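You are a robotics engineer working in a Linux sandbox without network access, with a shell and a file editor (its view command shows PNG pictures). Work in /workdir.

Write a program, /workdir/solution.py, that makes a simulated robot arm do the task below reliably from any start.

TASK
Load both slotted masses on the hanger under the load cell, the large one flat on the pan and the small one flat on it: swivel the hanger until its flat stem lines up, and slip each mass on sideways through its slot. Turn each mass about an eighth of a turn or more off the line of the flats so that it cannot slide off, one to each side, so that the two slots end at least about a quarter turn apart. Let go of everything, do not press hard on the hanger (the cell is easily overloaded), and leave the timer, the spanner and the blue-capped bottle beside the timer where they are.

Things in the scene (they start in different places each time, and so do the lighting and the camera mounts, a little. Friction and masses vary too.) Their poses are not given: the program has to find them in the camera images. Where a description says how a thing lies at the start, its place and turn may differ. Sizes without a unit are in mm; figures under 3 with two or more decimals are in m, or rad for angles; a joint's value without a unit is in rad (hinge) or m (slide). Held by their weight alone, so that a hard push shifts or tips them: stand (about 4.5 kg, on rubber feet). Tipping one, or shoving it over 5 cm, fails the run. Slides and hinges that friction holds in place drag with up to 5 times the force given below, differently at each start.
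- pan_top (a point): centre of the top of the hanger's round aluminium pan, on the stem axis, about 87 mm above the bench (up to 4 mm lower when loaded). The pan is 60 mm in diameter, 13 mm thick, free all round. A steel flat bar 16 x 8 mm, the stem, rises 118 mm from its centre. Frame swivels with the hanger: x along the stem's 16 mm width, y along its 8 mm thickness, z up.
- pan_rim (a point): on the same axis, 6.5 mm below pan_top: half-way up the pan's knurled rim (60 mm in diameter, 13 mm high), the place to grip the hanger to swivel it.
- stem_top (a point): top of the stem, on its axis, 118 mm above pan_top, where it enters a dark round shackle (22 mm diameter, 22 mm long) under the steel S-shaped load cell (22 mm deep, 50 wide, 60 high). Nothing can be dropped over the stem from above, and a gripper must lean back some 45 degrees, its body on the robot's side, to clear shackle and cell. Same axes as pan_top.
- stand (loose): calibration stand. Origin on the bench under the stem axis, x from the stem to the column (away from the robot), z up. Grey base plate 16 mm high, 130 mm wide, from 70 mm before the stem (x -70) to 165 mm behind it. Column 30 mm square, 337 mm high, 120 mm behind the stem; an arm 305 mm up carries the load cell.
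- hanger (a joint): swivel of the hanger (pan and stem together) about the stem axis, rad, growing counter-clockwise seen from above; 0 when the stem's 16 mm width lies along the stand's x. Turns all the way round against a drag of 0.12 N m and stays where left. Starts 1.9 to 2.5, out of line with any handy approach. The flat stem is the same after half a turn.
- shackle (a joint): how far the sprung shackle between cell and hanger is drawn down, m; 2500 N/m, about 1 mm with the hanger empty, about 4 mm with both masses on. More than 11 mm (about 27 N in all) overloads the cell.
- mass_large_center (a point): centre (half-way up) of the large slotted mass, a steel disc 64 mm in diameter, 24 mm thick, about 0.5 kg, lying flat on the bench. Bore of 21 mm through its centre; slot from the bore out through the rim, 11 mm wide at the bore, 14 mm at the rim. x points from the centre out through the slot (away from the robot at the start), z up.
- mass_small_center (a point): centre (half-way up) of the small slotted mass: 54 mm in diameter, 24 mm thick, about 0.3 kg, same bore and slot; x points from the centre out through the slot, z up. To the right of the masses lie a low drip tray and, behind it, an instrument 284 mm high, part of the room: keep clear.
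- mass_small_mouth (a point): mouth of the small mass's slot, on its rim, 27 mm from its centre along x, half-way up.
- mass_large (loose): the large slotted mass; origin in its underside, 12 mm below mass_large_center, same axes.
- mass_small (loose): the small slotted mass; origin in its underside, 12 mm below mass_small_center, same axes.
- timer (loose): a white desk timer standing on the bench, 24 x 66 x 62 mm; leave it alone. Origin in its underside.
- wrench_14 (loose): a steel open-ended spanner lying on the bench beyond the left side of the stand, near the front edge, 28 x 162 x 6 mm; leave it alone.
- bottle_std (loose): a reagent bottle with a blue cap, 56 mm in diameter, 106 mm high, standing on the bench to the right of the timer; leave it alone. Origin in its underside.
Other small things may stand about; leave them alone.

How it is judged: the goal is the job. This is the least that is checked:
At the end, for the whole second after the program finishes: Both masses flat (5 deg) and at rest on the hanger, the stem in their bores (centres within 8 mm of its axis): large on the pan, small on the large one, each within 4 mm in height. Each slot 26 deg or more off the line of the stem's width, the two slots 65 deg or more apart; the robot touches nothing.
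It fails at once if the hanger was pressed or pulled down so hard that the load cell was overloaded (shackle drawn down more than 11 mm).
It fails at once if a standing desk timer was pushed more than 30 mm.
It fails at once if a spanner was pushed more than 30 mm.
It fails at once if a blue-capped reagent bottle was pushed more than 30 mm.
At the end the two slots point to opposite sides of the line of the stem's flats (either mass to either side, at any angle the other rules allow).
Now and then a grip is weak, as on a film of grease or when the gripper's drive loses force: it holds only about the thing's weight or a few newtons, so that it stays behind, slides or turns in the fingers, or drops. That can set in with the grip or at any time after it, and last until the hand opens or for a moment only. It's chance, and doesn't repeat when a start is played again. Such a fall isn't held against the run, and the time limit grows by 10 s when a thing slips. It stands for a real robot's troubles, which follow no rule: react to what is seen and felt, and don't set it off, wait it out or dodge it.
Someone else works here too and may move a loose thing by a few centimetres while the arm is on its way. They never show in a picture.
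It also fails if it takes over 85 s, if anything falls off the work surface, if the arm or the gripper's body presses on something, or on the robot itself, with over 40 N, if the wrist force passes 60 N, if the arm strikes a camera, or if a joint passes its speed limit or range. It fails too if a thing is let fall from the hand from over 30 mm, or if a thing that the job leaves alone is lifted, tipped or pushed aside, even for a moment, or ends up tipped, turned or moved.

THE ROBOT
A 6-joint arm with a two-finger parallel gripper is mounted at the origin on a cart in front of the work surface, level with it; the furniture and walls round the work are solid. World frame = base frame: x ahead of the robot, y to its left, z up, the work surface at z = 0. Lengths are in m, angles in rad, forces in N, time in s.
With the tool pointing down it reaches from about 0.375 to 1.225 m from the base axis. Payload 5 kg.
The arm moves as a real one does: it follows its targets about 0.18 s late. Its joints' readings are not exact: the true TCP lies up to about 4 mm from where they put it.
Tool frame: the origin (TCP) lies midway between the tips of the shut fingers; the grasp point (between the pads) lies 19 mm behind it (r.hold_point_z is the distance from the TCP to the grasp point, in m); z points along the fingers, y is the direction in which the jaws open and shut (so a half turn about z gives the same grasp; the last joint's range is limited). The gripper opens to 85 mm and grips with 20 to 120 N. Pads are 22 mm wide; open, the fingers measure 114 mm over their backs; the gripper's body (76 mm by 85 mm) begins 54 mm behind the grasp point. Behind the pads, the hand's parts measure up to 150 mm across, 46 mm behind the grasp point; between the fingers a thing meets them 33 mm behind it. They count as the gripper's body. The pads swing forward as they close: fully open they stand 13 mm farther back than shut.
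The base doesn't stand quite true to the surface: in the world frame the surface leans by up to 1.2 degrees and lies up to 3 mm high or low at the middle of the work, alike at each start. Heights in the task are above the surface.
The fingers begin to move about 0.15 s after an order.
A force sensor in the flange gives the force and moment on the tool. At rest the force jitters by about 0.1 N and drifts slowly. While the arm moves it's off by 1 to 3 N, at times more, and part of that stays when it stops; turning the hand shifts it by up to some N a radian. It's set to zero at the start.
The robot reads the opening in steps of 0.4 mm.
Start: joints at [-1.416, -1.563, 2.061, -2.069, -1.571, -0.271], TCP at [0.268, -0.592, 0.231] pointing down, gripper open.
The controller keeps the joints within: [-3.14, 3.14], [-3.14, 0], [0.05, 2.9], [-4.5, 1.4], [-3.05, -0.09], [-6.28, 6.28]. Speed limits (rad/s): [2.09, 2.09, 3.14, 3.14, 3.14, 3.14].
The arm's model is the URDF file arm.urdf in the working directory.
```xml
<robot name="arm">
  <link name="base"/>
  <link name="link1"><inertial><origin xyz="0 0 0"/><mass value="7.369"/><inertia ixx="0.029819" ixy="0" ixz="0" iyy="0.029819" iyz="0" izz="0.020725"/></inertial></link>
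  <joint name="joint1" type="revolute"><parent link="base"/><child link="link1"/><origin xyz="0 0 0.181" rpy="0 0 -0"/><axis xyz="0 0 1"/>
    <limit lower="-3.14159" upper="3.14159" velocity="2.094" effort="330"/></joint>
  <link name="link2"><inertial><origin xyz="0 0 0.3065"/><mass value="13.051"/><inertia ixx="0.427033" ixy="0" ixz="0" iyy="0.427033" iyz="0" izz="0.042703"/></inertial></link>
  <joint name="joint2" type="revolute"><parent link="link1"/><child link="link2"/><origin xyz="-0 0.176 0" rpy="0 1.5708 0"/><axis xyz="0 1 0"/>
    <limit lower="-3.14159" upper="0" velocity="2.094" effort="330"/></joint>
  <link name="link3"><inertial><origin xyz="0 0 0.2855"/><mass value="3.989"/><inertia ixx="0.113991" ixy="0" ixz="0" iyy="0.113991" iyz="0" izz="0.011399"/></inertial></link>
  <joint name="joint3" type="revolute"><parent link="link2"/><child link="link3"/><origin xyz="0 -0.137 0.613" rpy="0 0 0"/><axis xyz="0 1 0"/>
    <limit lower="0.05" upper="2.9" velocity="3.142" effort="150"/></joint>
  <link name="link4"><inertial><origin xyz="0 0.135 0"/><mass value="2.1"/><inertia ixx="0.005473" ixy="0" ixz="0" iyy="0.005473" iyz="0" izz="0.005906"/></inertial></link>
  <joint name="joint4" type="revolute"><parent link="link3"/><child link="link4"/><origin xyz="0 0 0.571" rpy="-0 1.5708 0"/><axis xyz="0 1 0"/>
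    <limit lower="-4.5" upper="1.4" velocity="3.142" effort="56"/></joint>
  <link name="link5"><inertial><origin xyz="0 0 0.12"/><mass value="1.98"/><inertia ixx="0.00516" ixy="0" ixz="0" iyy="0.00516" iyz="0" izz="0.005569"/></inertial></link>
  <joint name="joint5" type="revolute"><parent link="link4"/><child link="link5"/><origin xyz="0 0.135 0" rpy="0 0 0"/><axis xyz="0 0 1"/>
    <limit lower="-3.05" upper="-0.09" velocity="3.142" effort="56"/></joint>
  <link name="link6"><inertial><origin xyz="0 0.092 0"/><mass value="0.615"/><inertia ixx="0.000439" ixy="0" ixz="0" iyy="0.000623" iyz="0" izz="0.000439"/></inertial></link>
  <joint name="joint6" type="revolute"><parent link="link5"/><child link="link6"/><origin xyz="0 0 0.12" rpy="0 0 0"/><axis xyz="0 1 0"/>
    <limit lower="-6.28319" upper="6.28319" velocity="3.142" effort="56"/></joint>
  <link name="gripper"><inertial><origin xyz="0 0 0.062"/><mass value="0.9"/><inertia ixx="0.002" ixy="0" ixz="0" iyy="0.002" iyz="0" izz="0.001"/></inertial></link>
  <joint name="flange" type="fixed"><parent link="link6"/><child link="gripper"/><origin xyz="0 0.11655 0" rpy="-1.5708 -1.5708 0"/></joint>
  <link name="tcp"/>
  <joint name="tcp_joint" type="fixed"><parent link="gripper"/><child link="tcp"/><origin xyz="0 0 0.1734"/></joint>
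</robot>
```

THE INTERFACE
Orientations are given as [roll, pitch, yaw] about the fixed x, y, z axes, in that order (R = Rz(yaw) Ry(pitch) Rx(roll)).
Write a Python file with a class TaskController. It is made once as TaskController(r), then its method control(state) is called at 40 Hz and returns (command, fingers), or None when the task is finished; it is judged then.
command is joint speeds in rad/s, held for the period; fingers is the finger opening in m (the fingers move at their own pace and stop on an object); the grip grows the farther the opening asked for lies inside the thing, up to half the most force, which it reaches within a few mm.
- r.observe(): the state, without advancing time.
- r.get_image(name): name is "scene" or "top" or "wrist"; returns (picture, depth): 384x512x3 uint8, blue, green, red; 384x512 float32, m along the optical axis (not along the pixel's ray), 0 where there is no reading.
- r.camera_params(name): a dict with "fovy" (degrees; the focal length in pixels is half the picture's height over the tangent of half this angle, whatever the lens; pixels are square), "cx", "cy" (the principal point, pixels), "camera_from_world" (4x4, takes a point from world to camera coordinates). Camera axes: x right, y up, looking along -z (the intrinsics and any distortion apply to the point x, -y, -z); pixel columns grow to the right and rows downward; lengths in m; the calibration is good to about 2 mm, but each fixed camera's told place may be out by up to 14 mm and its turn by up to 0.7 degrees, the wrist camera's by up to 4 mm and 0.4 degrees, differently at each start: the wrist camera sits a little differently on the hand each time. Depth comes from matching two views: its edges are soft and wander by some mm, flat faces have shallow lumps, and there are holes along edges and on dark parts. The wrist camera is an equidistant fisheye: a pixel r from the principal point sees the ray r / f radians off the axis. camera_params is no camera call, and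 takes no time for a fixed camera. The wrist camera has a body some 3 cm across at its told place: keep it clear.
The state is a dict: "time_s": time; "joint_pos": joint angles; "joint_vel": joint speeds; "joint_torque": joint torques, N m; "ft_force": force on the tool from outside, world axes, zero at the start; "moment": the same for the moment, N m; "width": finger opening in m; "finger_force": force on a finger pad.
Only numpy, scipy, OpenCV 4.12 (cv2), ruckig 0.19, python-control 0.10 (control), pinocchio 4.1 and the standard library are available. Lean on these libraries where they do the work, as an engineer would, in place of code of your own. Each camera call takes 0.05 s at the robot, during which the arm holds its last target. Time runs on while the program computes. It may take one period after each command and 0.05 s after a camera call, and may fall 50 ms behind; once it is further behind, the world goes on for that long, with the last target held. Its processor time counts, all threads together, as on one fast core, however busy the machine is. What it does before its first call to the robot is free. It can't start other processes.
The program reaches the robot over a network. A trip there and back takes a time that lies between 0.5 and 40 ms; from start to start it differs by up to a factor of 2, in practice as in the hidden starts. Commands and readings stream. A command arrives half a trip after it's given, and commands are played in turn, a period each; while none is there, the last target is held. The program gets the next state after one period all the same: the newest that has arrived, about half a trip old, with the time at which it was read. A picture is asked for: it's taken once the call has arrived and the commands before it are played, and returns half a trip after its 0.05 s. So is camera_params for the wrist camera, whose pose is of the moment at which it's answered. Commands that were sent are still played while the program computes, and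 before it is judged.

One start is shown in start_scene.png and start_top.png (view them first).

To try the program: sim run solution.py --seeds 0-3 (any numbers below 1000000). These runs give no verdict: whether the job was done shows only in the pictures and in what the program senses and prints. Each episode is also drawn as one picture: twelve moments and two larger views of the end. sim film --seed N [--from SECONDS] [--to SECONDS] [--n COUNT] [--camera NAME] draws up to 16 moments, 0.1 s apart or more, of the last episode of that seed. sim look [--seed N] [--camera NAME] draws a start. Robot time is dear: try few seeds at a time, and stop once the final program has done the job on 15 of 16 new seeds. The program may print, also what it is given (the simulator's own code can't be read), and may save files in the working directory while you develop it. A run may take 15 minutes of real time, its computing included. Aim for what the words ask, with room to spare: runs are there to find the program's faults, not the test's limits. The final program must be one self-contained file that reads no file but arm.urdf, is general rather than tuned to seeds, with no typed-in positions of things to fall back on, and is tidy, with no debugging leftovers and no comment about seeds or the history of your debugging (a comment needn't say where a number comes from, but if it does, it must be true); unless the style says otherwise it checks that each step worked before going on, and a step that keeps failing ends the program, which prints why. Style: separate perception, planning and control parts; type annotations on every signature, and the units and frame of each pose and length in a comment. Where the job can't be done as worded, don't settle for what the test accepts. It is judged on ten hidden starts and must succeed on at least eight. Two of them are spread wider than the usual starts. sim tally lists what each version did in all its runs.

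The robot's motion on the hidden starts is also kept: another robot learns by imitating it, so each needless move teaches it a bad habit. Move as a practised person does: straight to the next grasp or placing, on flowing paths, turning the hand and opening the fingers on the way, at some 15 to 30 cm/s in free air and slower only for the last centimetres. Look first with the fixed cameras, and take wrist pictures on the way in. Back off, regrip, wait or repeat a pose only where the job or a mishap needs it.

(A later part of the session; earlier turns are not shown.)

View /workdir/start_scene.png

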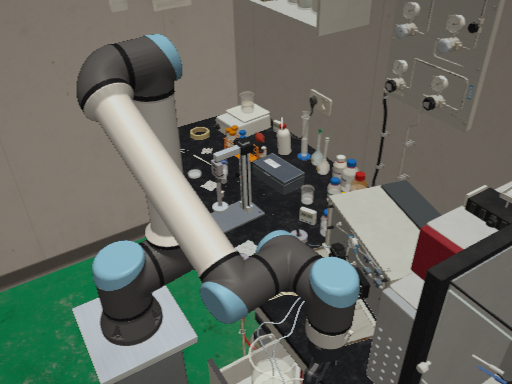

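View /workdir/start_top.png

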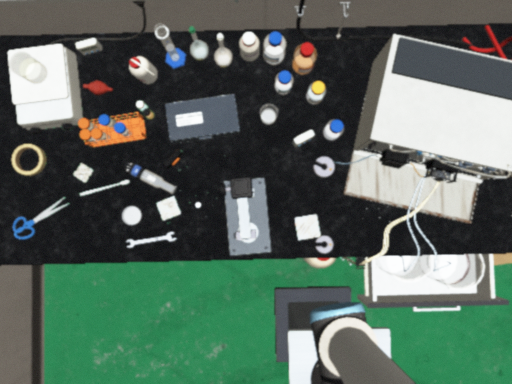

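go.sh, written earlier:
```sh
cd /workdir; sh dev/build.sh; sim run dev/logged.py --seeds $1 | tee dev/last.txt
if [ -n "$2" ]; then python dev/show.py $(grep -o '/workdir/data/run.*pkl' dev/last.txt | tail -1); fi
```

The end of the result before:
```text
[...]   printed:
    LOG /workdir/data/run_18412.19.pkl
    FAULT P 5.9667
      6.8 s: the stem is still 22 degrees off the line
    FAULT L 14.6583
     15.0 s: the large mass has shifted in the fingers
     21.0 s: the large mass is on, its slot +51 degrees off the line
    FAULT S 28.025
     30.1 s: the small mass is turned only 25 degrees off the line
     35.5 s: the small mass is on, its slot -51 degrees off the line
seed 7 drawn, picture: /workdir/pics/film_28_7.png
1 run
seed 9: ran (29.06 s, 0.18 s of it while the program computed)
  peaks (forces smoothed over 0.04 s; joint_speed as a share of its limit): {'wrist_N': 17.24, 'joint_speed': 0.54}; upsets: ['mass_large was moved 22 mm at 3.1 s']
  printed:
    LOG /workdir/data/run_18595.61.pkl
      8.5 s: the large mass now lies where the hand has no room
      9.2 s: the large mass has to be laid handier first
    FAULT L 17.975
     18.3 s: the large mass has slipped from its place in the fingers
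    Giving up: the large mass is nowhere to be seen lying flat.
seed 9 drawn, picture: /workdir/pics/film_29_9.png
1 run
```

```bash
cd /workdir; python dev/show.py data/run_18595.61.pkl | uniq -f1 | cut -c1-150; sim film --seed 9 --from 17.8 --to 22 --n 12 --camera top
```

View /workdir/pics/sheet.png

View /workdir/pics/film_29_9.png

```text
0.00 mount_correction 0 [ 0.00016654 -0.00262093  0.00142139]  [14ms]
0.00 plan_job 0 line 81 swivel -51 pan 70 side 1  [64ms]
0.00 plan_route 0 [[0.43, -0.01, 0.15, 1.22, 0.38], [0.45, 0.25, 0.12, 1.22, 0.91]]  [20ms]
3.49 see_hanger 1 top [467.9 316.2 100.8] h 137.9 tilt 0.0  [20ms]
3.52 see_mass 1 None  [8ms]
3.60 see_mass 1 None  [3ms]
3.62 plan_job 1 line 81 swivel -57 pan 70 side 1  [56ms]
3.73 see_hanger 2 top [467.5 316.5 100.5] h 140.4 tilt 0.0  [16ms]
4.00 see_hanger 3 top [467.2 316.5 100.4] h 139.6 tilt 0.0  [16ms]
6.90 see_hanger 4 top [466.1 317.6  99.2] h 83.8 tilt 0.0  [19ms]
6.90 plan_pick 4 pt [  3.2   0.  -18.7] lean 52.0 skew 37.0  [8ms]
6.90 plan_route 4 [[0.42, 0.23, 0.15, 0.21, 0.54], [0.55, 0.12, 0.1, 0.58, 0.91]]  [56ms]
8.50 see_mass 5 top [570.  139.   36.4] h 64.6 tilt 0.3  [20ms]
8.50 plan_pick 5 None  [8ms]
8.53 plan_route 5 [[0.52, 0.11, 0.13, 0.56, 0.91]]  [8ms]
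9.12 see_mass 6 top [568.5 137.6  36.7] h 64.9 tilt 0.5  [24ms]
9.12 plan_pick 6 None  [8ms]
9.12 plan_relay 6 pt [ -2.3   0.  -23.1] lean 20.0 skew 15.0 | top [589.6 196.3  37.8] h 83.8 tilt 0.0  [292ms]
9.12 plan_route 6 [[0.54, 0.1, 0.1, 0.87, 0.35]]  [8ms]
9.59 see_mass 7 top [568.7 137.6  36.8] h 65.1 tilt 0.5  [24ms]
10.47 see_mass 8 top [570.  138.4  35.9] h 65.9 tilt 0.6  [20ms]
11.35 plan_route 8 [[0.59, 0.2, 0.06, 1.2, 0.35]]  [7ms]
14.82 plan_pick 8 pt [  3.2   0.  -18.7] lean 52.0 skew 28.0  [6ms]
14.82 plan_route 8 [[0.56, 0.16, 0.1, 0.97, 0.91]]  [8ms]
15.18 see_mass 9 top [588.9 195.6  35.7] h 84.0 tilt 0.5  [19ms]
15.18 see_mass 10 top [588.9 195.5  35.8] h 84.0 tilt 0.7  [22ms]
17.15 plan_route 10 [[0.46, 0.25, 0.13, 0.97, 0.91]]  [6ms]
17.70 see_held_mass 11 top [581.9 197.1  62.2] h 82.4 tilt 0.4 pt [  2.5   0.1 -19.3] lean 51.6 skew 26.4 [16ms]
18.10 see_held_mass 12 top [517.3 222.1 105.1] h 82.1 tilt 0.7 pt [  2.5   0.  -19.4] lean 51.4 skew 26.3 [18ms]
18.10 see_hanger 12 None  [4ms]
18.25 see_held_mass 13 None  [0ms]
18.60 plan_route 13 [[0.59, 0.2, 0.06, 1.01, 0.9]]  [7ms]
22.32 plan_route 13 [[0.56, 0.14, 0.13, 1.01, 0.91]]  [4ms]
23.23 see_mass 14 None  [12ms]
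23.23 see_mass 14 None  [16ms]
23.23 see_mass 14 None  [12ms]
23.23 see_mass 14 None  [16ms]
23.23 see_mass 14 None  [12ms]
23.23 see_mass 14 None  [16ms]
23.23 plan_route 14 [[0.59, 0.1, 0.18, 1.61, 0.91]]  [8ms]
24.36 see_mass 15 None  [24ms]
24.36 see_mass 15 None  [16ms]
24.36 see_mass 15 None  [20ms]
24.36 see_mass 15 None  [16ms]
24.36 see_mass 15 None  [20ms]
24.36 see_mass 15 None  [16ms]
24.36 see_mass 15 None  [20ms]
24.36 plan_route 15 [[0.54, 0.11, 0.18, 1.01, 0.91]]  [8ms]
25.36 see_mass 16 None  [23ms]
25.36 see_mass 16 None  [20ms]
25.36 see_mass 16 None  [16ms]
25.36 see_mass 16 None  [20ms]
25.36 see_mass 16 None  [16ms]
25.36 plan_route 16 [[0.42, 0.23, 0.19, 0.21, 0.54], [0.37, 0.38, 0.2, -0.59, 0.91]]  [40ms]
27.63 see_mass 17 None  [15ms]
27.63 see_mass 17 None  [12ms]
gaps [(0.1, 0.14), (9.2, 0.14), (15.2, 0.12), (23.2, 0.13), (24.4, 0.12), (25.4, 0.12)] t0 0.1
picture: /workdir/pics/part_1_9.png
```

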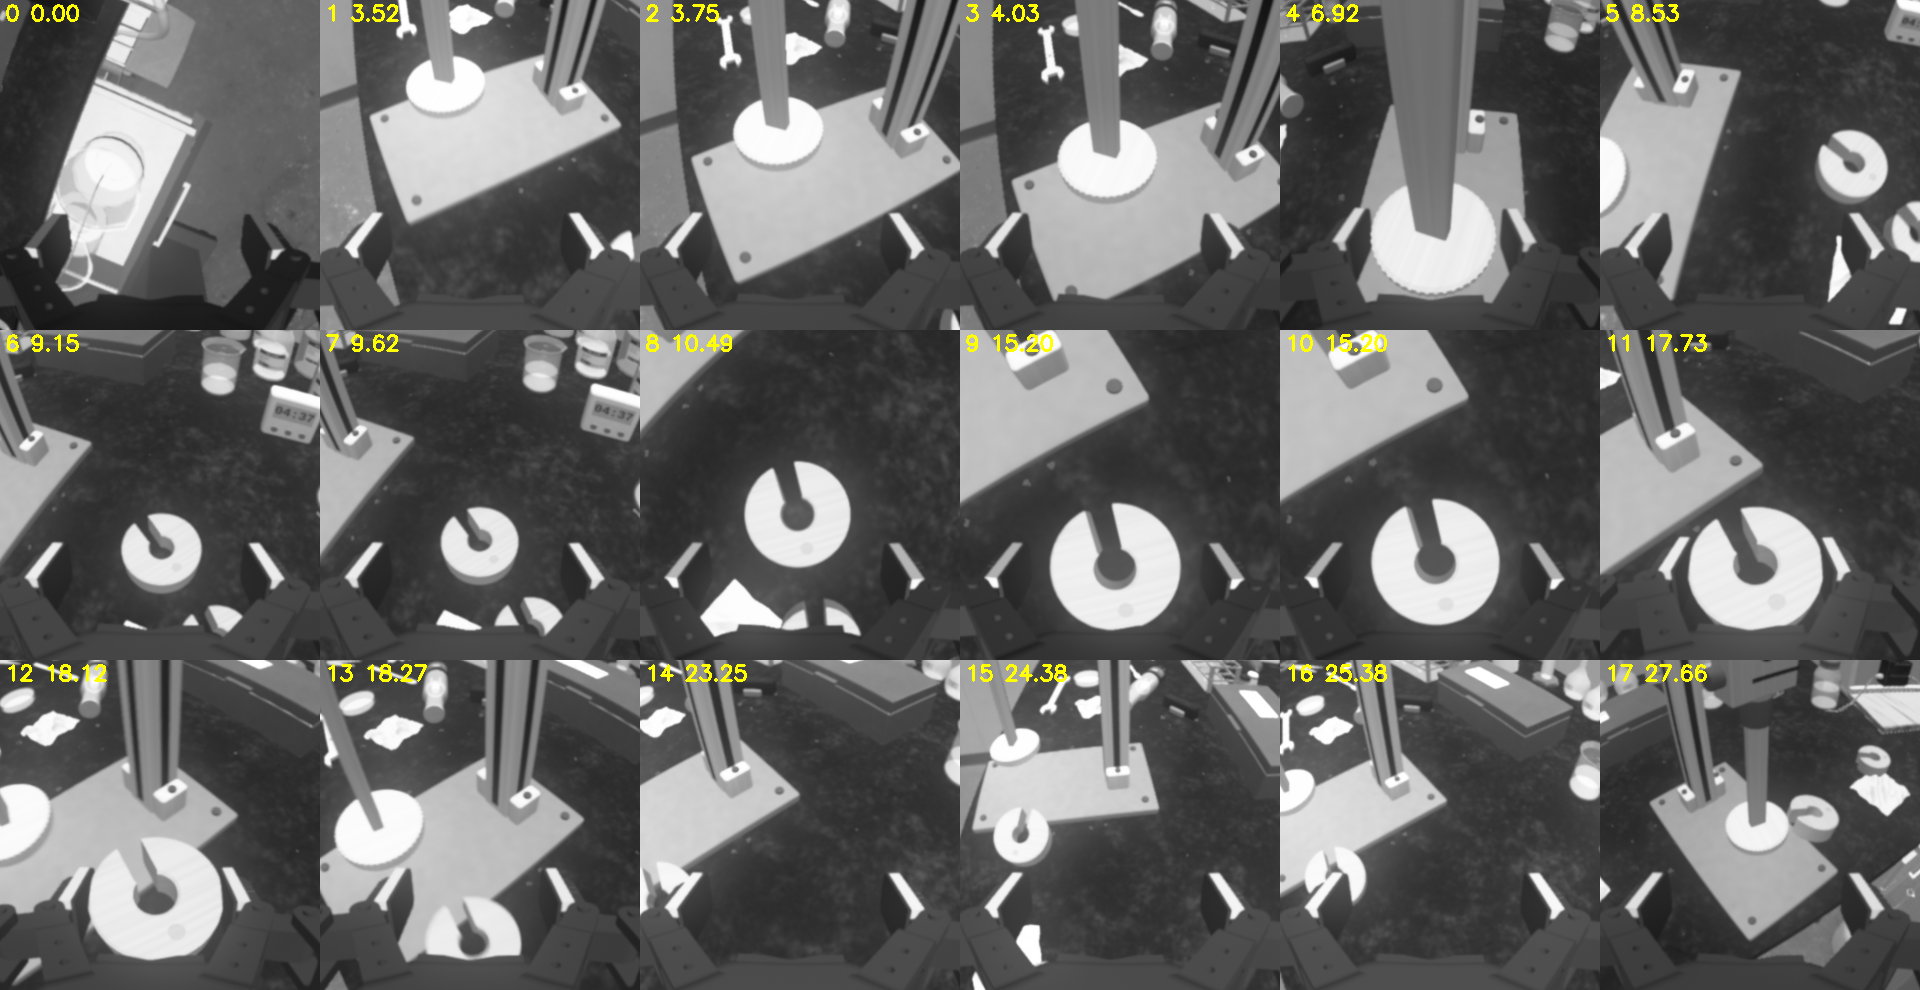

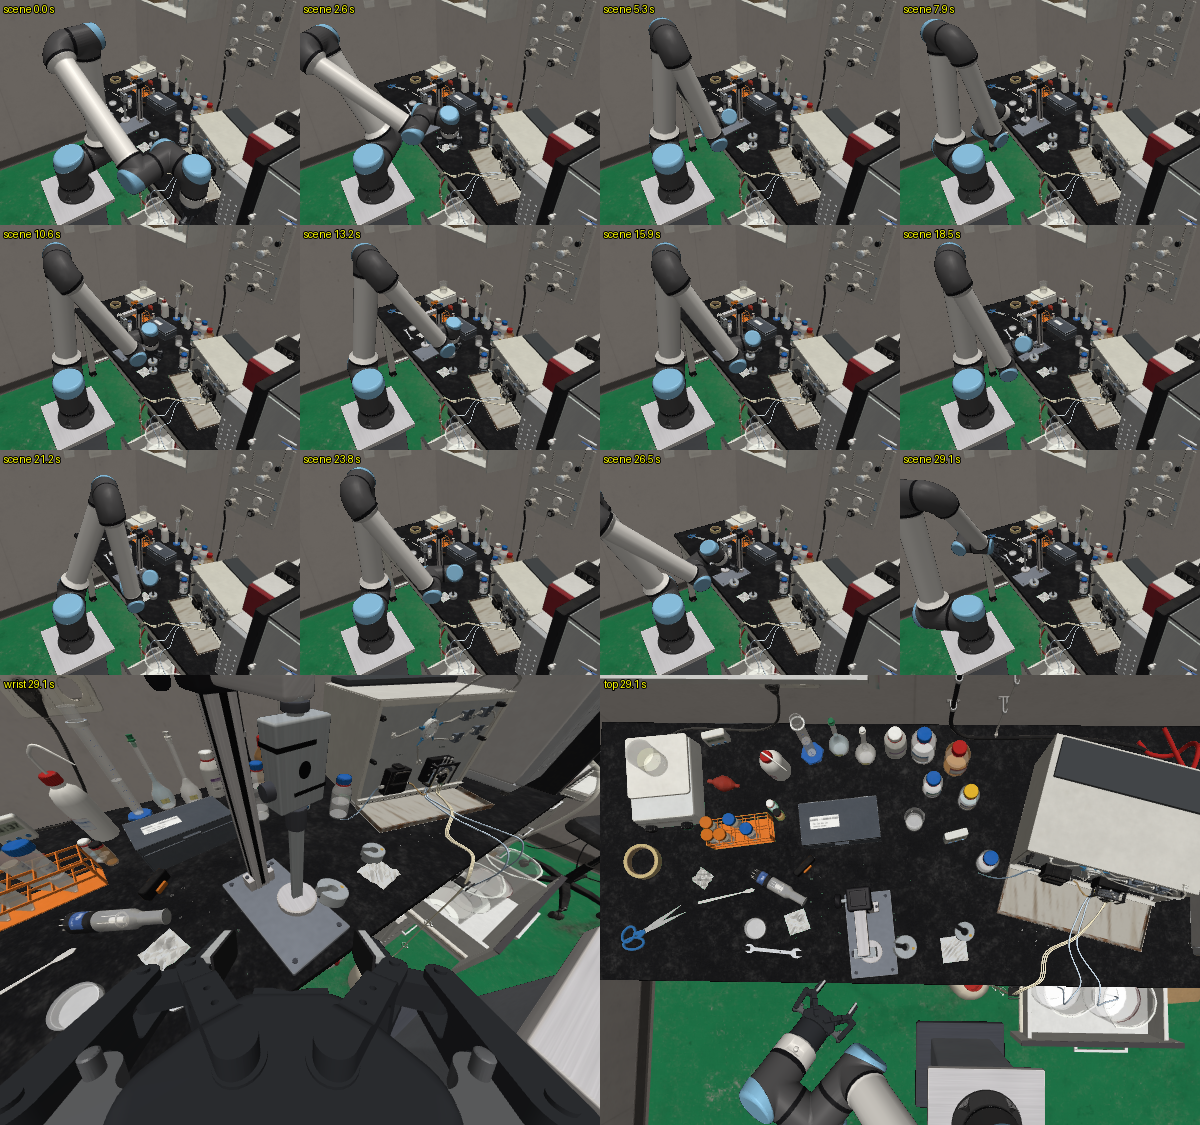

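```bash
cd /workdir && wc -l src/*.py && cat src/a_head.py src/b_perc.py
```

```bash
cd /workdir && cat src/c_plan.py src/d_ctrl.py
```

```bash
cd /workdir && cat src/e_job.py; cat dev/fault.py dev/lib.py dev/tail.py dev/go.sh
```

```text
   95 src/a_head.py
  446 src/b_perc.py
  370 src/c_plan.py
  279 src/d_ctrl.py
  440 src/e_job.py
 1630 total
"""Load two slotted masses on the hanger under a load cell.

The hand leans back throughout. It swivels the hanger by its pan, then for each mass grips the rim,
slides the slot over the stem, turns the mass about the stem and sets it down.

Lengths are in m, angles in rad, forces in N and times in s. Frames:
  world  the robot's base frame.
  bench  the world frame tilted so that z is the bench's normal. Everything is in this frame unless
         a comment says otherwise. A heading is an angle about its z axis, from its x axis.
  tool   origin at the TCP, z along the fingers, y across the jaws, x towards the wrist camera.
"""
from __future__ import annotations

import itertools
from collections import deque
from collections.abc import Callable, Generator, Iterable, Iterator
from dataclasses import dataclass, replace
from functools import cached_property
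from typing import Any, TypeVar

import cv2
import numpy as np
import pinocchio as pin
from scipy import ndimage, optimize

cv2.setNumThreads(1)

Array = np.ndarray
State = dict[str, Any]
Result = TypeVar("Result")
Steps = Generator[None, None, Result]  # a piece of the job that yields once per control period

PERIOD = 0.025  # s
UP = np.array([0.0, 0.0, 1.0])

# Sizes of the things, m.
MASS_THICKNESS = 0.024
BORE_RADIUS = 0.0105
SLOT_HALF_WIDTHS = (0.0055, 0.007)  # at the bore, at the rim
PAN_RADIUS = 0.030
PAN_HEIGHT = 0.087  # top of the empty pan above the bench
STEM_HALF_SIZE = np.array([0.008, 0.004])  # half width, half thickness
COLUMN_OFFSET = 0.120  # from the stem to the column
SHACKLE_STIFFNESS = 2500.0  # N/m

# Sizes of the hand, m.
FULL_OPENING = 0.085
PAD_HALF_WIDTH = 0.011
PAD_LENGTH = 0.0375
PAD_SETBACK = 0.013  # of the open pads' tips behind the TCP


@dataclass(frozen=True)
class Mass:
    name: str
    radius: float  # m
    weight: float  # N, nominal


LARGE = Mass("large mass", 0.032, 4.9)
SMALL = Mass("small mass", 0.027, 2.9)


class JobFailed(Exception):
    """The job cannot go on; the message says why."""


def wrap(angle: Any, period: float = 2 * np.pi) -> Any:
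    """The equivalent angle (rad) nearest to zero."""
    return (angle + period / 2) % period - period / 2


def along(heading: Any) -> Array:
    """Level unit vector(s) of the heading(s)."""
    return np.stack([np.cos(heading), np.sin(heading), np.zeros_like(heading)], axis=-1)


def bearing(vector: Array) -> float:
    """Heading (rad) of a vector."""
    return float(np.arctan2(vector[1], vector[0]))


def transform(pose: Array, points: Array) -> Array:
    """Points (..., 3) taken through a 4x4 pose."""
    return points @ pose[:3, :3].T + pose[:3, 3]


def plane_pose(origin: Array, normal: Array, heading: float) -> Array:
    """4x4 pose with z along the normal and x as near the heading as that allows."""
    y_axis = np.cross(normal, along(heading))
    y_axis /= np.linalg.norm(y_axis)
    pose = np.eye(4)
    pose[:3] = np.column_stack([np.cross(y_axis, normal), y_axis, normal, origin])
    return pose


# ======================================================================================================
# Perception
# ======================================================================================================

class Lens:
    """Pinhole or equidistant fisheye. Camera frame: x right, y up, looking along -z."""

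    def __init__(self, params: dict[str, Any], fisheye: bool) -> None:
        self.fisheye = fisheye
        self.focal = 192 / np.tan(np.radians(params["fovy"]) / 2)  # pixels
        self.centre = np.array([params["cx"], params["cy"]])  # pixels
        x, y = np.meshgrid((np.arange(512) - params["cx"]) / self.focal, (np.arange(384) - params["cy"]) / self.focal)
        off_axis = np.hypot(x, y) + 1e-9
        stretch = np.tan(off_axis) / off_axis if fisheye else 1.0
        self.rays = np.dstack([x * stretch, -y * stretch, -np.ones_like(x)]).astype(np.float32)

    def project(self, points: Array) -> Array:
        """Pixels (column, row) of points in the camera frame (m)."""
        flat = points[..., :2] * [1, -1]
        if not self.fisheye:
            return self.centre + self.focal * flat / -points[..., 2:]
        radius = np.linalg.norm(flat, axis=-1, keepdims=True) + 1e-12
        return self.centre + self.focal * np.arctan2(radius, -points[..., 2:]) * flat / radius


@dataclass
class View:
    """One picture and where it was taken from."""
    grey: Array
    depth: Array  # m along the optical axis, 0 where unknown
    lens: Lens
    pose: Array  # 4x4, bench from camera
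    hand: Array  # 4x4, bench from tool, at the same moment

    def cloud(self, centre: Array, reach: float, spacing: float = 0.0012) -> Array:
        """Measured points (n, 3), about `spacing` apart, within `reach` of `centre` on every axis (all m)."""
        corners = centre + reach * np.array(list(itertools.product((-1, 0, 1), repeat=3)))
        pixels = self.lens.project(transform(np.linalg.inv(self.pose), corners))
        (left, top), (right, bottom) = np.clip([pixels.min(0), pixels.max(0)], 0, [512, 384]).astype(int)
        stride = int(np.clip(round(spacing * self.lens.focal / np.linalg.norm(centre - self.pose[:3, 3])), 1, 3))
        window = np.s_[top:bottom:stride, left:right:stride]
        depth = self.depth[window]
        if depth.size == 0:
            return np.empty((0, 3))
        points = cv2.transform(self.lens.rays[window] * cv2.merge([depth] * 3), self.pose[:3])
        near = cv2.inRange(points, centre - reach, centre + reach) > 0
        return points[near & (depth > 0)].astype(float)

    def brightness(self, points: Array) -> Array:
        """Grey level of the picture at the points."""
        pixels = self.lens.project(transform(np.linalg.inv(self.pose), points))
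        return ndimage.map_coordinates(self.grey, [pixels[..., 1], pixels[..., 0]], float, order=1, mode="nearest")

    def gap(self, points: Array) -> Array:
        """How far (m) the camera sees past each point: negative where it is hidden, NaN where unknown."""
        local = transform(np.linalg.inv(self.pose), points)
        pixels = self.lens.project(local)
        depth = ndimage.map_coordinates(self.depth, [pixels[..., 1], pixels[..., 0]], order=0)
        return np.where(depth > 0, depth + local[..., 2], np.nan)


@dataclass
class Disc:
    """A mass, or the pan with its stem."""
    top: Array  # m, centre of the top face
    heading: float  # rad: of a mass's slot, or of the stem's width
    normal: Array  # unit normal of the top face

    @property
    def pose(self) -> Array:
        """4x4, bench from top face."""
        return plane_pose(self.top, self.normal, self.heading)

    @property
    def tilt(self) -> float:
        """Angle (rad) off level."""
        return float(np.arccos(min(self.normal[2], 1.0)))

    @staticmethod
    def at(pose: Array) -> Disc:
        """The disc whose top face has this 4x4 pose."""
        return Disc(pose[:3, 3].copy(), bearing(pose[:3, 0]), pose[:3, 2].copy())


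def fit_plane(points: Array, tolerances: Iterable[float]) -> tuple[Array, Array]:
    """Coefficients of z = a x + b y + c, refitted to the points within each tolerance (m), and the inliers."""
    design = np.column_stack([points[:, :2], np.ones(len(points))])
    inliers = np.ones(len(points), bool)
    for tolerance in tolerances:
        kept = design[inliers]
        plane = np.linalg.lstsq(kept.T @ kept, kept.T @ points[inliers, 2], rcond=None)[0]
        inliers = np.abs(design @ plane - points[:, 2]) < tolerance
    return plane, inliers


def normal_of(plane: Array) -> Array:
    """Unit normal of z = a x + b y + c."""
    normal = np.array([-plane[0], -plane[1], 1.0])
    return normal / np.linalg.norm(normal)


def edge_offsets(view: View, points: Array, normals: Array, reach: float) -> tuple[Array, Array]:
    """Distance (m) along each normal to the sharpest fall in brightness, and its slope (grey levels per mm)."""
    steps = np.linspace(-reach, reach, 25)
    spacing = steps[1] - steps[0]
    profiles = view.brightness(points[:, None] + steps[:, None] * normals[:, None])
    slopes = -ndimage.gaussian_filter1d(profiles, 1.2, axis=1, order=1, mode="nearest") / (1000 * spacing)
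    best = np.argmax(slopes[:, 1:-1], axis=1) + 1
    before, peak, after = (slopes[np.arange(len(points)), best + k] for k in (-1, 0, 1))
    between = np.clip(0.5 * (after - before) / np.maximum(2 * peak - before - after, 1e-6), -1, 1)
    return steps[best] + between * spacing, np.maximum(peak, 0.0)


def robust_solve(design: Array, offsets: Array, weights: Array, scale: float, damping: Array) -> tuple[Array, Array]:
    """Damped least squares with a Cauchy loss of the given scale: the solution and the residuals."""
    residuals = offsets
    for spread in scale * np.array([6.0, 3.0, 1.5, 1.0, 1.0]):
        weighted = design.T * (weights / (1 + (residuals / spread) ** 2))
        solution = np.linalg.solve(weighted @ design + np.diag(damping), weighted @ offsets)
        residuals = offsets - design @ solution
    return solution, residuals


def find_ring(points: Array, guess: Array, radius: float, reach: float, rise: float) -> Array | None:
    """Centre of the level ring of this outer radius that best matches the points.

    It is sought within `reach` of the guess sideways and `rise` in height (all m).
    """
    cell, layer = 0.0025, 0.003
    half = int((radius + 0.009) / cell)
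    distance = cell * np.hypot(*np.mgrid[-half:half + 1, -half:half + 1])
    face = (distance > BORE_RADIUS + 0.001) & (distance < radius)
    empty = (distance < BORE_RADIUS - 0.003) | ((distance > radius + 0.002) & (distance < radius + 0.009))
    kernel = (face / face.sum() - empty / empty.sum()).astype(np.float32)
    span = np.array([int(reach / cell) + half] * 2 + [int(rise / layer) + 1])
    index = np.round((points - guess) / [cell, cell, layer] + [0, 0, 0.5]).astype(int) + span
    index = index[((index >= 0) & (index <= 2 * span)).all(axis=1)]
    filled = np.zeros(2 * span[[2, 0, 1]] + 1, np.float32)
    filled[index[:, 2], index[:, 0], index[:, 1]] = 1
    scores = np.array([cv2.matchTemplate(slab, kernel, cv2.TM_CCORR) for slab in np.maximum(filled[:-1], filled[1:])])
    level, row, column = np.unravel_index(np.argmax(scores), scores.shape)
    if scores[level, row, column] < 0.4:
        return None
    return guess + (np.array([row + half, column + half, level]) - span) * [cell, cell, layer]


def fit_face(points: Array, guess: Disc, radius: float, tolerances: tuple[float, ...]) -> Disc | None:
    """The guess moved onto the plane of the points that lie near its top face."""
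    pose = guess.pose
    local = transform(np.linalg.inv(pose), points)
    distance = np.hypot(local[:, 0], local[:, 1])
    local = local[(distance > BORE_RADIUS + 0.003) & (distance < radius - 0.003) & (np.abs(local[:, 2]) < tolerances[0])]
    if len(local) < 80:
        return None
    plane, inliers = fit_plane(local, tolerances[1:])
    if inliers.sum() < 0.5 * len(local):
        return None
    return Disc(guess.top + plane[2] * guess.normal, guess.heading, pose[:3, :3] @ normal_of(plane))


def find_slot(view: View, disc: Disc, radius: float, may_hide: bool) -> float | None:
    """Heading (rad) in which the camera sees into the top face; None if the face looks unbroken.

    With `may_hide`, the disc's own heading stands if the slot shows nowhere and the face is hidden there.
    """
    step = np.radians(3.0)
    angles, radii = np.arange(-60, 60) * step, np.linspace(BORE_RADIUS + 0.005, radius - 0.004, 8)
    gap = view.gap(transform(disc.pose, radii[:, None, None] * along(angles)))
    open_there = (gap > 0.003).astype(float) - (np.abs(gap) < 0.002)
    evidence = np.mean([ndimage.uniform_filter1d(ring, 2 * int(SLOT_HALF_WIDTHS[0] / distance / step) + 1, mode="wrap")
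                        for ring, distance in zip(open_there, radii)], axis=0)
    if evidence.max() > 0.1:
        return disc.heading + float(angles[np.argmax(evidence)])
    return disc.heading if may_hide and evidence[len(angles) // 2] > -0.3 else None


def has_radius(view: View, disc: Disc, radius: float) -> bool:
    """Whether the top face reaches to just inside this radius (m) and no further."""
    rings = np.array([radius - 0.0025, radius + 0.0025])[:, None, None] * along(np.linspace(0.4, 2 * np.pi - 0.4, 40))
    gap = view.gap(transform(disc.pose, rings))
    on_face = (np.abs(gap) < 0.0025).sum(axis=1) / np.maximum((gap > -0.0025).sum(axis=1), 1)
    return bool(on_face[0] > 0.7 and on_face[1] < 0.4)


def outline(radius: float) -> tuple[Array, Array]:
    """Points (m) on the edge of a mass's top face and their outward normals, in the face's frame."""
    rim = along(np.linspace(0.35, 2 * np.pi - 0.35, 72))
    bore = along(np.linspace(0.8, 2 * np.pi - 0.8, 28))
    x = np.linspace(BORE_RADIUS + 0.001, radius - 0.003, 14)
    flank = np.column_stack([x, np.interp(x, (BORE_RADIUS, radius), SLOT_HALF_WIDTHS), np.zeros_like(x)])
    across = np.tile([0.0, 1.0, 0.0], (len(x), 1))
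    return (np.vstack([radius * rim, BORE_RADIUS * bore, flank, flank * [1, -1, 1]]),
            np.vstack([rim, -bore, -across, across]))


def fit_outline(view: View, disc: Disc, radius: float) -> Disc | None:
    """The mass slid and turned in its own plane onto the edges in the picture; None if they do not fit."""
    points, normals = outline(radius)
    lever = points[:, 0] * normals[:, 1] - points[:, 1] * normals[:, 0]
    design = np.column_stack([normals[:, :2], lever / radius, np.ones(len(points))])  # last: blur swells the face
    pose = disc.pose
    for reach in (0.004, 0.002):
        edge, outward = transform(pose, points), normals @ pose[:3, :3].T
        hidden = (view.gap(edge - 0.002 * outward) < -0.004) | (view.gap(edge + 0.002 * outward) < -0.004)
        offsets, slopes = edge_offsets(view, edge, outward, reach)
        weights = np.clip((slopes - 4) / 20, 0, 1) * ~hidden
        (x, y, turn, _), residuals = robust_solve(design, offsets, weights, 0.0004, np.array([0.05, 0.05, 0.05, 3.0]))
        pose = pose @ plane_pose(np.array([x, y, 0.0]), UP, turn / radius)
    fitting = weights * (np.abs(residuals) < 0.0008)
    return Disc.at(pose) if fitting.sum() > max(0.15 * len(points), 0.6 * weights.sum()) else None


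def fit_mass(view: View, points: Array, mass: Mass, guess: Disc, may_hide: bool) -> Disc | None:
    """Pose of a mass whose top face lies within a few mm of the guess's."""
    face = fit_face(points, guess, mass.radius, (0.005, 0.003, 0.0015, 0.001))
    slot = None if face is None else find_slot(view, face, mass.radius, may_hide)
    disc = None if slot is None else fit_outline(view, replace(face, heading=slot), mass.radius)
    return disc if disc is not None and has_radius(view, disc, mass.radius) else None


def see_mass(view: View, mass: Mass, guess: Disc, reach: float, rise: float) -> Disc | None:
    """A mass that lies parallel to the guess, within `reach` of it sideways and `rise` in height (m)."""
    points = view.cloud(guess.top, max(reach + mass.radius + 0.01, rise))
    pose = guess.pose
    top = find_ring(transform(np.linalg.inv(pose), points), np.zeros(3), mass.radius, reach, rise)
    return None if top is None else fit_mass(view, points, mass, replace(guess, top=transform(pose, top)), False)


def see_fallen_mass(view: View, mass: Mass, near: Array, reach: float) -> Disc | None:
    """A mass within `reach` (m) of a point just above the bench, level or propped on some low edge."""
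    leanings = [np.cos(0.25) * UP + np.sin(0.25) * along(heading) for heading in np.arange(6) * np.pi / 3]
    found = (see_mass(view, mass, Disc(near, 0.0, normal), reach, 0.04) for normal in [UP, *leanings])
    return next((disc for disc in found if disc is not None), None)


def see_held_mass(view: View, mass: Mass, guess: Disc) -> Disc | None:
    """A mass between the fingers, which may have slid or pitched a little from the guess."""
    points = view.cloud(guess.top, mass.radius + 0.015)
    face = fit_face(points, guess, mass.radius, (0.015, 0.006, 0.003, 0.0015, 0.001))
    if face is None:
        return None
    top = find_ring(transform(np.linalg.inv(face.pose), points), np.zeros(3), mass.radius, 0.015, 0.002)
    if top is None:
        return None
    return fit_mass(view, points, mass, replace(face, top=transform(face.pose, top * [1, 1, 0])), True)


def see_stem(view: View, guess: Disc, reach: float, lowest: float) -> Disc | None:
    """The hanger, placed and turned by the piece of stem that begins `lowest` (m) above the guess's top.

    The stem is sought within `reach` (m) of the guess, whose height is kept.
    """
    middle = guess.top + (lowest + 0.02) * UP
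    points = view.cloud(middle, reach, spacing=0.0007)
    points = points[np.abs(points[:, 2] - middle[2]) < 0.02]
    _, across, ahead = transform(np.linalg.inv(view.hand), points).T
    points = points[(ahead > 0) | ((np.abs(across) < 0.02) & (ahead > -0.058)), :2]  # not the hand itself
    if len(points) < 60:
        return None
    seen = np.median(points, axis=0)
    points = points[np.linalg.norm(points - seen, axis=1) < 0.014]
    if len(points) < 60:
        return None
    points = 1000 * (points[::len(points) // 300 + 1] - seen)  # mm
    sight = (seen - view.pose[:2, 3]) / np.linalg.norm(seen - view.pose[:2, 3])

    def misfit(bar: Array) -> Array:
        """Distance (mm) of each point from the near faces of bar(s) at (x mm, y mm, heading)."""
        x, y, heading = bar.T[..., None]
        cos, sin = np.cos(heading), np.sin(heading)
        u = (points[:, 0] - x) * cos + (points[:, 1] - y) * sin
        v = (points[:, 1] - y) * cos - (points[:, 0] - x) * sin
        half_u, half_v = 1000 * STEM_HALF_SIZE
        outside = np.hypot(np.maximum(np.abs(u) - half_u, 0), np.maximum(np.abs(v) - half_v, 0))
        inside = np.minimum(half_u + u * np.sign(sight[0] * cos + sight[1] * sin),
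                            half_v + v * np.sign(sight[1] * cos - sight[0] * sin))
        return outside - np.maximum(inside, 0)

    # Seen edge-on, the stem shows too little of its heading to improve on a guess that agrees with the view.
    breadth = np.ptp(np.percentile(points @ [-sight[1], sight[0]], [1, 99])) + 0.5  # mm
    edge_on = breadth < 13.5 and abs(wrap(guess.heading - bearing(sight), np.pi)) < 0.42
    headings = [guess.heading] if edge_on else np.radians(np.arange(0, 180, 15))
    shifts = [back * sight + side * np.array([-sight[1], sight[0]]) for back in (3, 5, 7) for side in (-2, 0, 2)]
    starts = np.array([[*shift, heading] for heading in headings for shift in shifts])
    oblique = starts[:, 2] - bearing(sight)
    breadths = 2000 * np.abs([np.sin(oblique), np.cos(oblique)]).T @ STEM_HALF_SIZE  # mm, as the camera would see them
    start = starts[np.argmin(np.minimum(np.abs(misfit(starts)), 2.0).mean(axis=1) + 0.12 * np.abs(breadths - breadth))]
    leeway = np.array([np.inf, np.inf, 1e-4 if edge_on else np.inf])
    fit = optimize.least_squares(misfit, start, bounds=(start - leeway, start + leeway), loss="cauchy", f_scale=0.4,
                                 x_scale=[1, 1, 0.1], ftol=1e-3, max_nfev=12)
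    if np.median(np.abs(fit.fun)) > 0.8:
        return None
    heading = guess.heading + wrap(fit.x[2] - guess.heading, np.pi)
    return Disc(np.append(seen + fit.x[:2] / 1000, guess.top[2]), heading, UP)


def see_hanger(view: View, guess: Disc, reach: float, rise: float, lowest: float) -> Disc | None:
    """The hanger as in `see_stem`, at the height of its top face if that shows within `rise` (m) of the guess's."""
    hanger = see_stem(view, guess, reach, lowest)
    if hanger is None:
        return None
    offsets = view.cloud(hanger.top, PAN_RADIUS) - hanger.top
    distance = np.hypot(offsets[:, 0], offsets[:, 1])
    heights = offsets[(distance > 0.014) & (distance < PAN_RADIUS - 0.004) & (np.abs(offsets[:, 2]) < rise), 2]
    if len(heights) > 100:
        level = np.median(heights)
        if np.mean(np.abs(heights - level) < 0.001) > 0.6:
            hanger.top[2] += level
    return hanger


def mount_correction(view: View) -> Array:
    """Shift (m, tool frame) of the wrist camera that puts the fully open pads where they are known to be.

    The view is posed in the tool frame, with the hand pointing down.
    """
    told = view.pose[:3, 3].copy()
    view = replace(view, pose=view.pose.copy())
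    for _ in range(2):
        points = view.cloud(np.array([0.0, 0.0, -0.03]), 0.06, spacing=0.0)
        points = points[np.abs(points[:, 2] + 0.031) < 0.009]
        faces = []
        for side in (1, -1):
            x, y = (points[np.abs(side * points[:, 1] - 0.045) < 0.01, :2] * [1, side]).T
            inner = np.median(y[np.abs(np.percentile(x, 85) - 0.010 - x) < 0.005])
            faces.append([np.median(x[np.abs(y - inner - 0.0028) < 0.0013]) - PAD_HALF_WIDTH, side * inner])
        view.pose[:2, 3] -= np.mean(faces, axis=0)
    # The light flank of each pad ends in a highlight at its root and against the background at its tip.
    root, tip = -PAD_SETBACK - PAD_LENGTH, -0.0188
    errors = []
    for side in (1, -1):
        flank = np.array([[PAD_HALF_WIDTH, side * y, 0.0] for y in np.linspace(0.044, 0.047, 5)])
        errors.append(np.median(edge_offsets(view, flank + root * UP, np.tile(UP, (5, 1)), 0.006)[0]))
        steps = np.linspace(-0.006, 0.006, 49)
        on_flank = np.abs(view.gap(flank[:, None] + (tip + steps)[:, None] * UP)) < 0.003
        errors.append(0.012 * on_flank.mean() - 0.006)
    view.pose[2, 3] -= np.median(errors)
    return view.pose[:3, 3] - told


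def distances_to(cells: Array) -> Array:
    """Distance (m) from each cell of the survey's map to the nearest marked one."""
    return Survey.CELL * cv2.distanceTransform((~cells).astype(np.uint8), cv2.DIST_L2, 5)


def bench_plane(view: View) -> Array:
    """Coefficients of the bench's plane z = a x + b y + c (m) in the frame that the top view is posed in."""
    depth = view.depth[::3, ::3]
    points = transform(view.pose, (view.lens.rays[::3, ::3] * depth[..., None])[depth > 0])
    points = points[(np.abs(points[:, 2]) < 0.04) & (points[:, 0] > Survey.CORNER[0])]
    return fit_plane(points, (0.02, 0.01, 0.006, 0.005, 0.005))[0]


class Survey:
    """The bench as the top camera sees it. Places are out by that camera's own error, a centimetre or two."""

    CELL = 0.0025  # m, of the height map
    CORNER = np.array([0.30, -0.60])  # m, lowest x and y of the map, which spans the arm's forward reach
    SHAPE = (280, 520)

    def __init__(self, view: View) -> None:
        self.view = view
        self.level = float(bench_plane(view)[2])  # m, z of the bench's surface
        self.points = cv2.transform(view.lens.rays * cv2.merge([view.depth] * 3), view.pose[:3])  # m, per pixel
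        self.points[..., 2] -= self.level
        self.valid = (view.depth > 0) & (self.points[..., 0] > self.CORNER[0])

    def cell_places(self) -> Array:
        """x and y (m) of each cell of the map."""
        return np.dstack(list(np.indices(self.SHAPE) * self.CELL)) + self.CORNER

    def height_map(self) -> Array:
        """Greatest height (m) seen over each cell; zero where nothing above the bench was."""
        points = np.dstack([self.points[..., :2], cv2.medianBlur(np.where(self.valid, self.points[..., 2], 0), 3)])[self.valid]
        index = ((points[:, :2] - self.CORNER) / self.CELL).astype(int)
        inside = ((index >= 0) & (index < self.SHAPE)).all(axis=1)
        heights = np.zeros(self.SHAPE, np.float32)
        np.maximum.at(heights, tuple(index[inside].T), points[inside, 2])
        return heights

    def onto_map(self, image: Array, height: float) -> Array:
        """What an image from this camera shows over each cell of the map, at this height (m) above the bench."""
        places = np.dstack([self.cell_places(), np.full(self.SHAPE, self.level + height)])
        pixels = self.view.lens.project(cv2.transform(places, np.linalg.inv(self.view.pose)[:3]))
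        return cv2.remap(image, pixels.astype(np.float32), None, cv2.INTER_LINEAR)

    @cached_property
    def low_ground(self) -> Array:
        """Cells where the camera sees the bench or something lower than a mass."""
        low = cv2.morphologyEx((self.valid & (np.abs(self.points[..., 2]) < 0.03)).astype(np.uint8), cv2.MORPH_CLOSE, np.ones((11, 11)))
        return self.onto_map(low, 0.01) > 0

    def tray(self, apart_from: Array) -> Array:
        """Cells of wide, low, light areas on the dark bench, but for those given: the drip tray shows poorly in depth."""
        grey, low = self.onto_map(self.view.grey, 0.01), self.low_ground
        light = low & ~apart_from & (grey > np.median(grey[low]) + 50)
        cores = distances_to(~ndimage.binary_closing(light)) > 0.05
        return light & (distances_to(cores) < 0.08)

    def find_stand(self) -> tuple[Array, float]:
        """The foot of the stem's axis (m) and the heading (rad) from it to the column."""
        tall = self.valid & (self.points[..., 2] > 0.297) & (self.points[..., 2] < 0.37)
        count, labels, stats, _ = cv2.connectedComponentsWithStats(cv2.dilate(tall.astype(np.uint8), None))
        for label in sorted(range(1, count), key=lambda k: -stats[k, cv2.CC_STAT_AREA])[:8]:
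            points = self.points[tall & (labels == label)].astype(float)
            column = points[points[:, 2] > 0.328, :2]
            if len(column) < 20:
                continue
            offsets = points[:, :2] - np.median(column, axis=0)
            distance = np.linalg.norm(offsets, axis=1)
            if 0.11 < distance.max() < 0.17:
                heading = bearing(-offsets[distance > 0.06].mean(axis=0))
                return np.append(np.median(column, axis=0), self.level) - COLUMN_OFFSET * along(heading), heading
        raise JobFailed("the top camera shows no calibration stand")

    def find_masses(self, masses: tuple[Mass, ...]) -> dict[Mass, Disc]:
        """Those of the masses that lie in plain sight on the bench."""
        heights = np.where(self.valid, np.clip(self.points[..., 2], 0.0, 0.035), 0).astype(np.float32)
        heights = self.onto_map(heights, MASS_THICKNESS)
        half = 16
        x, y = self.CELL * np.mgrid[-half:half + 1, -half:half + 1]
        distance = np.hypot(x, y)
        headings = np.radians(np.arange(-180, 180, 10.0))

        def template(mass: Mass, heading: float) -> Array:
            slot = (x * np.cos(heading) + y * np.sin(heading) > 0) & (
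                np.abs(y * np.cos(heading) - x * np.sin(heading)) < np.mean(SLOT_HALF_WIDTHS))
            face = np.clip((mass.radius - distance) / self.CELL + 0.5, 0, 1) * (distance > BORE_RADIUS) * ~slot
            return cv2.GaussianBlur((MASS_THICKNESS * face).astype(np.float32), (0, 0), 1.2)

        templates = {mass: [template(mass, heading) for heading in headings] for mass in (LARGE, SMALL)}
        likeness = cv2.matchTemplate(heights, np.mean(templates[LARGE] + templates[SMALL], axis=0), cv2.TM_SQDIFF)
        best: dict[Mass, tuple[float, Disc]] = {}
        for _ in range(6):
            row, column = np.clip(np.unravel_index(np.argmin(likeness), likeness.shape), 3, np.array(likeness.shape) - 4)
            likeness[max(row - half, 0):row + half, max(column - half, 0):column + half] = np.inf
            patch = heights[row - 3:row + 2 * half + 4, column - 3:column + 2 * half + 4]
            scores = np.array([[cv2.matchTemplate(patch, shape, cv2.TM_CCOEFF_NORMED) for shape in templates[mass]]
                               for mass in (LARGE, SMALL)])
            kind, turn, down, right = np.unravel_index(np.argmax(scores), scores.shape)
            mass = (LARGE, SMALL)[kind]
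            if mass in masses and scores.max() > best.get(mass, (0.87,))[0]:
                place = self.CORNER + self.CELL * (np.array([row + down, column + right]) + half - 3)
                best[mass] = scores.max(), Disc(np.append(place, self.level + MASS_THICKNESS), float(headings[turn]), UP)
        return {mass: disc for mass, (_, disc) in best.items()}
```

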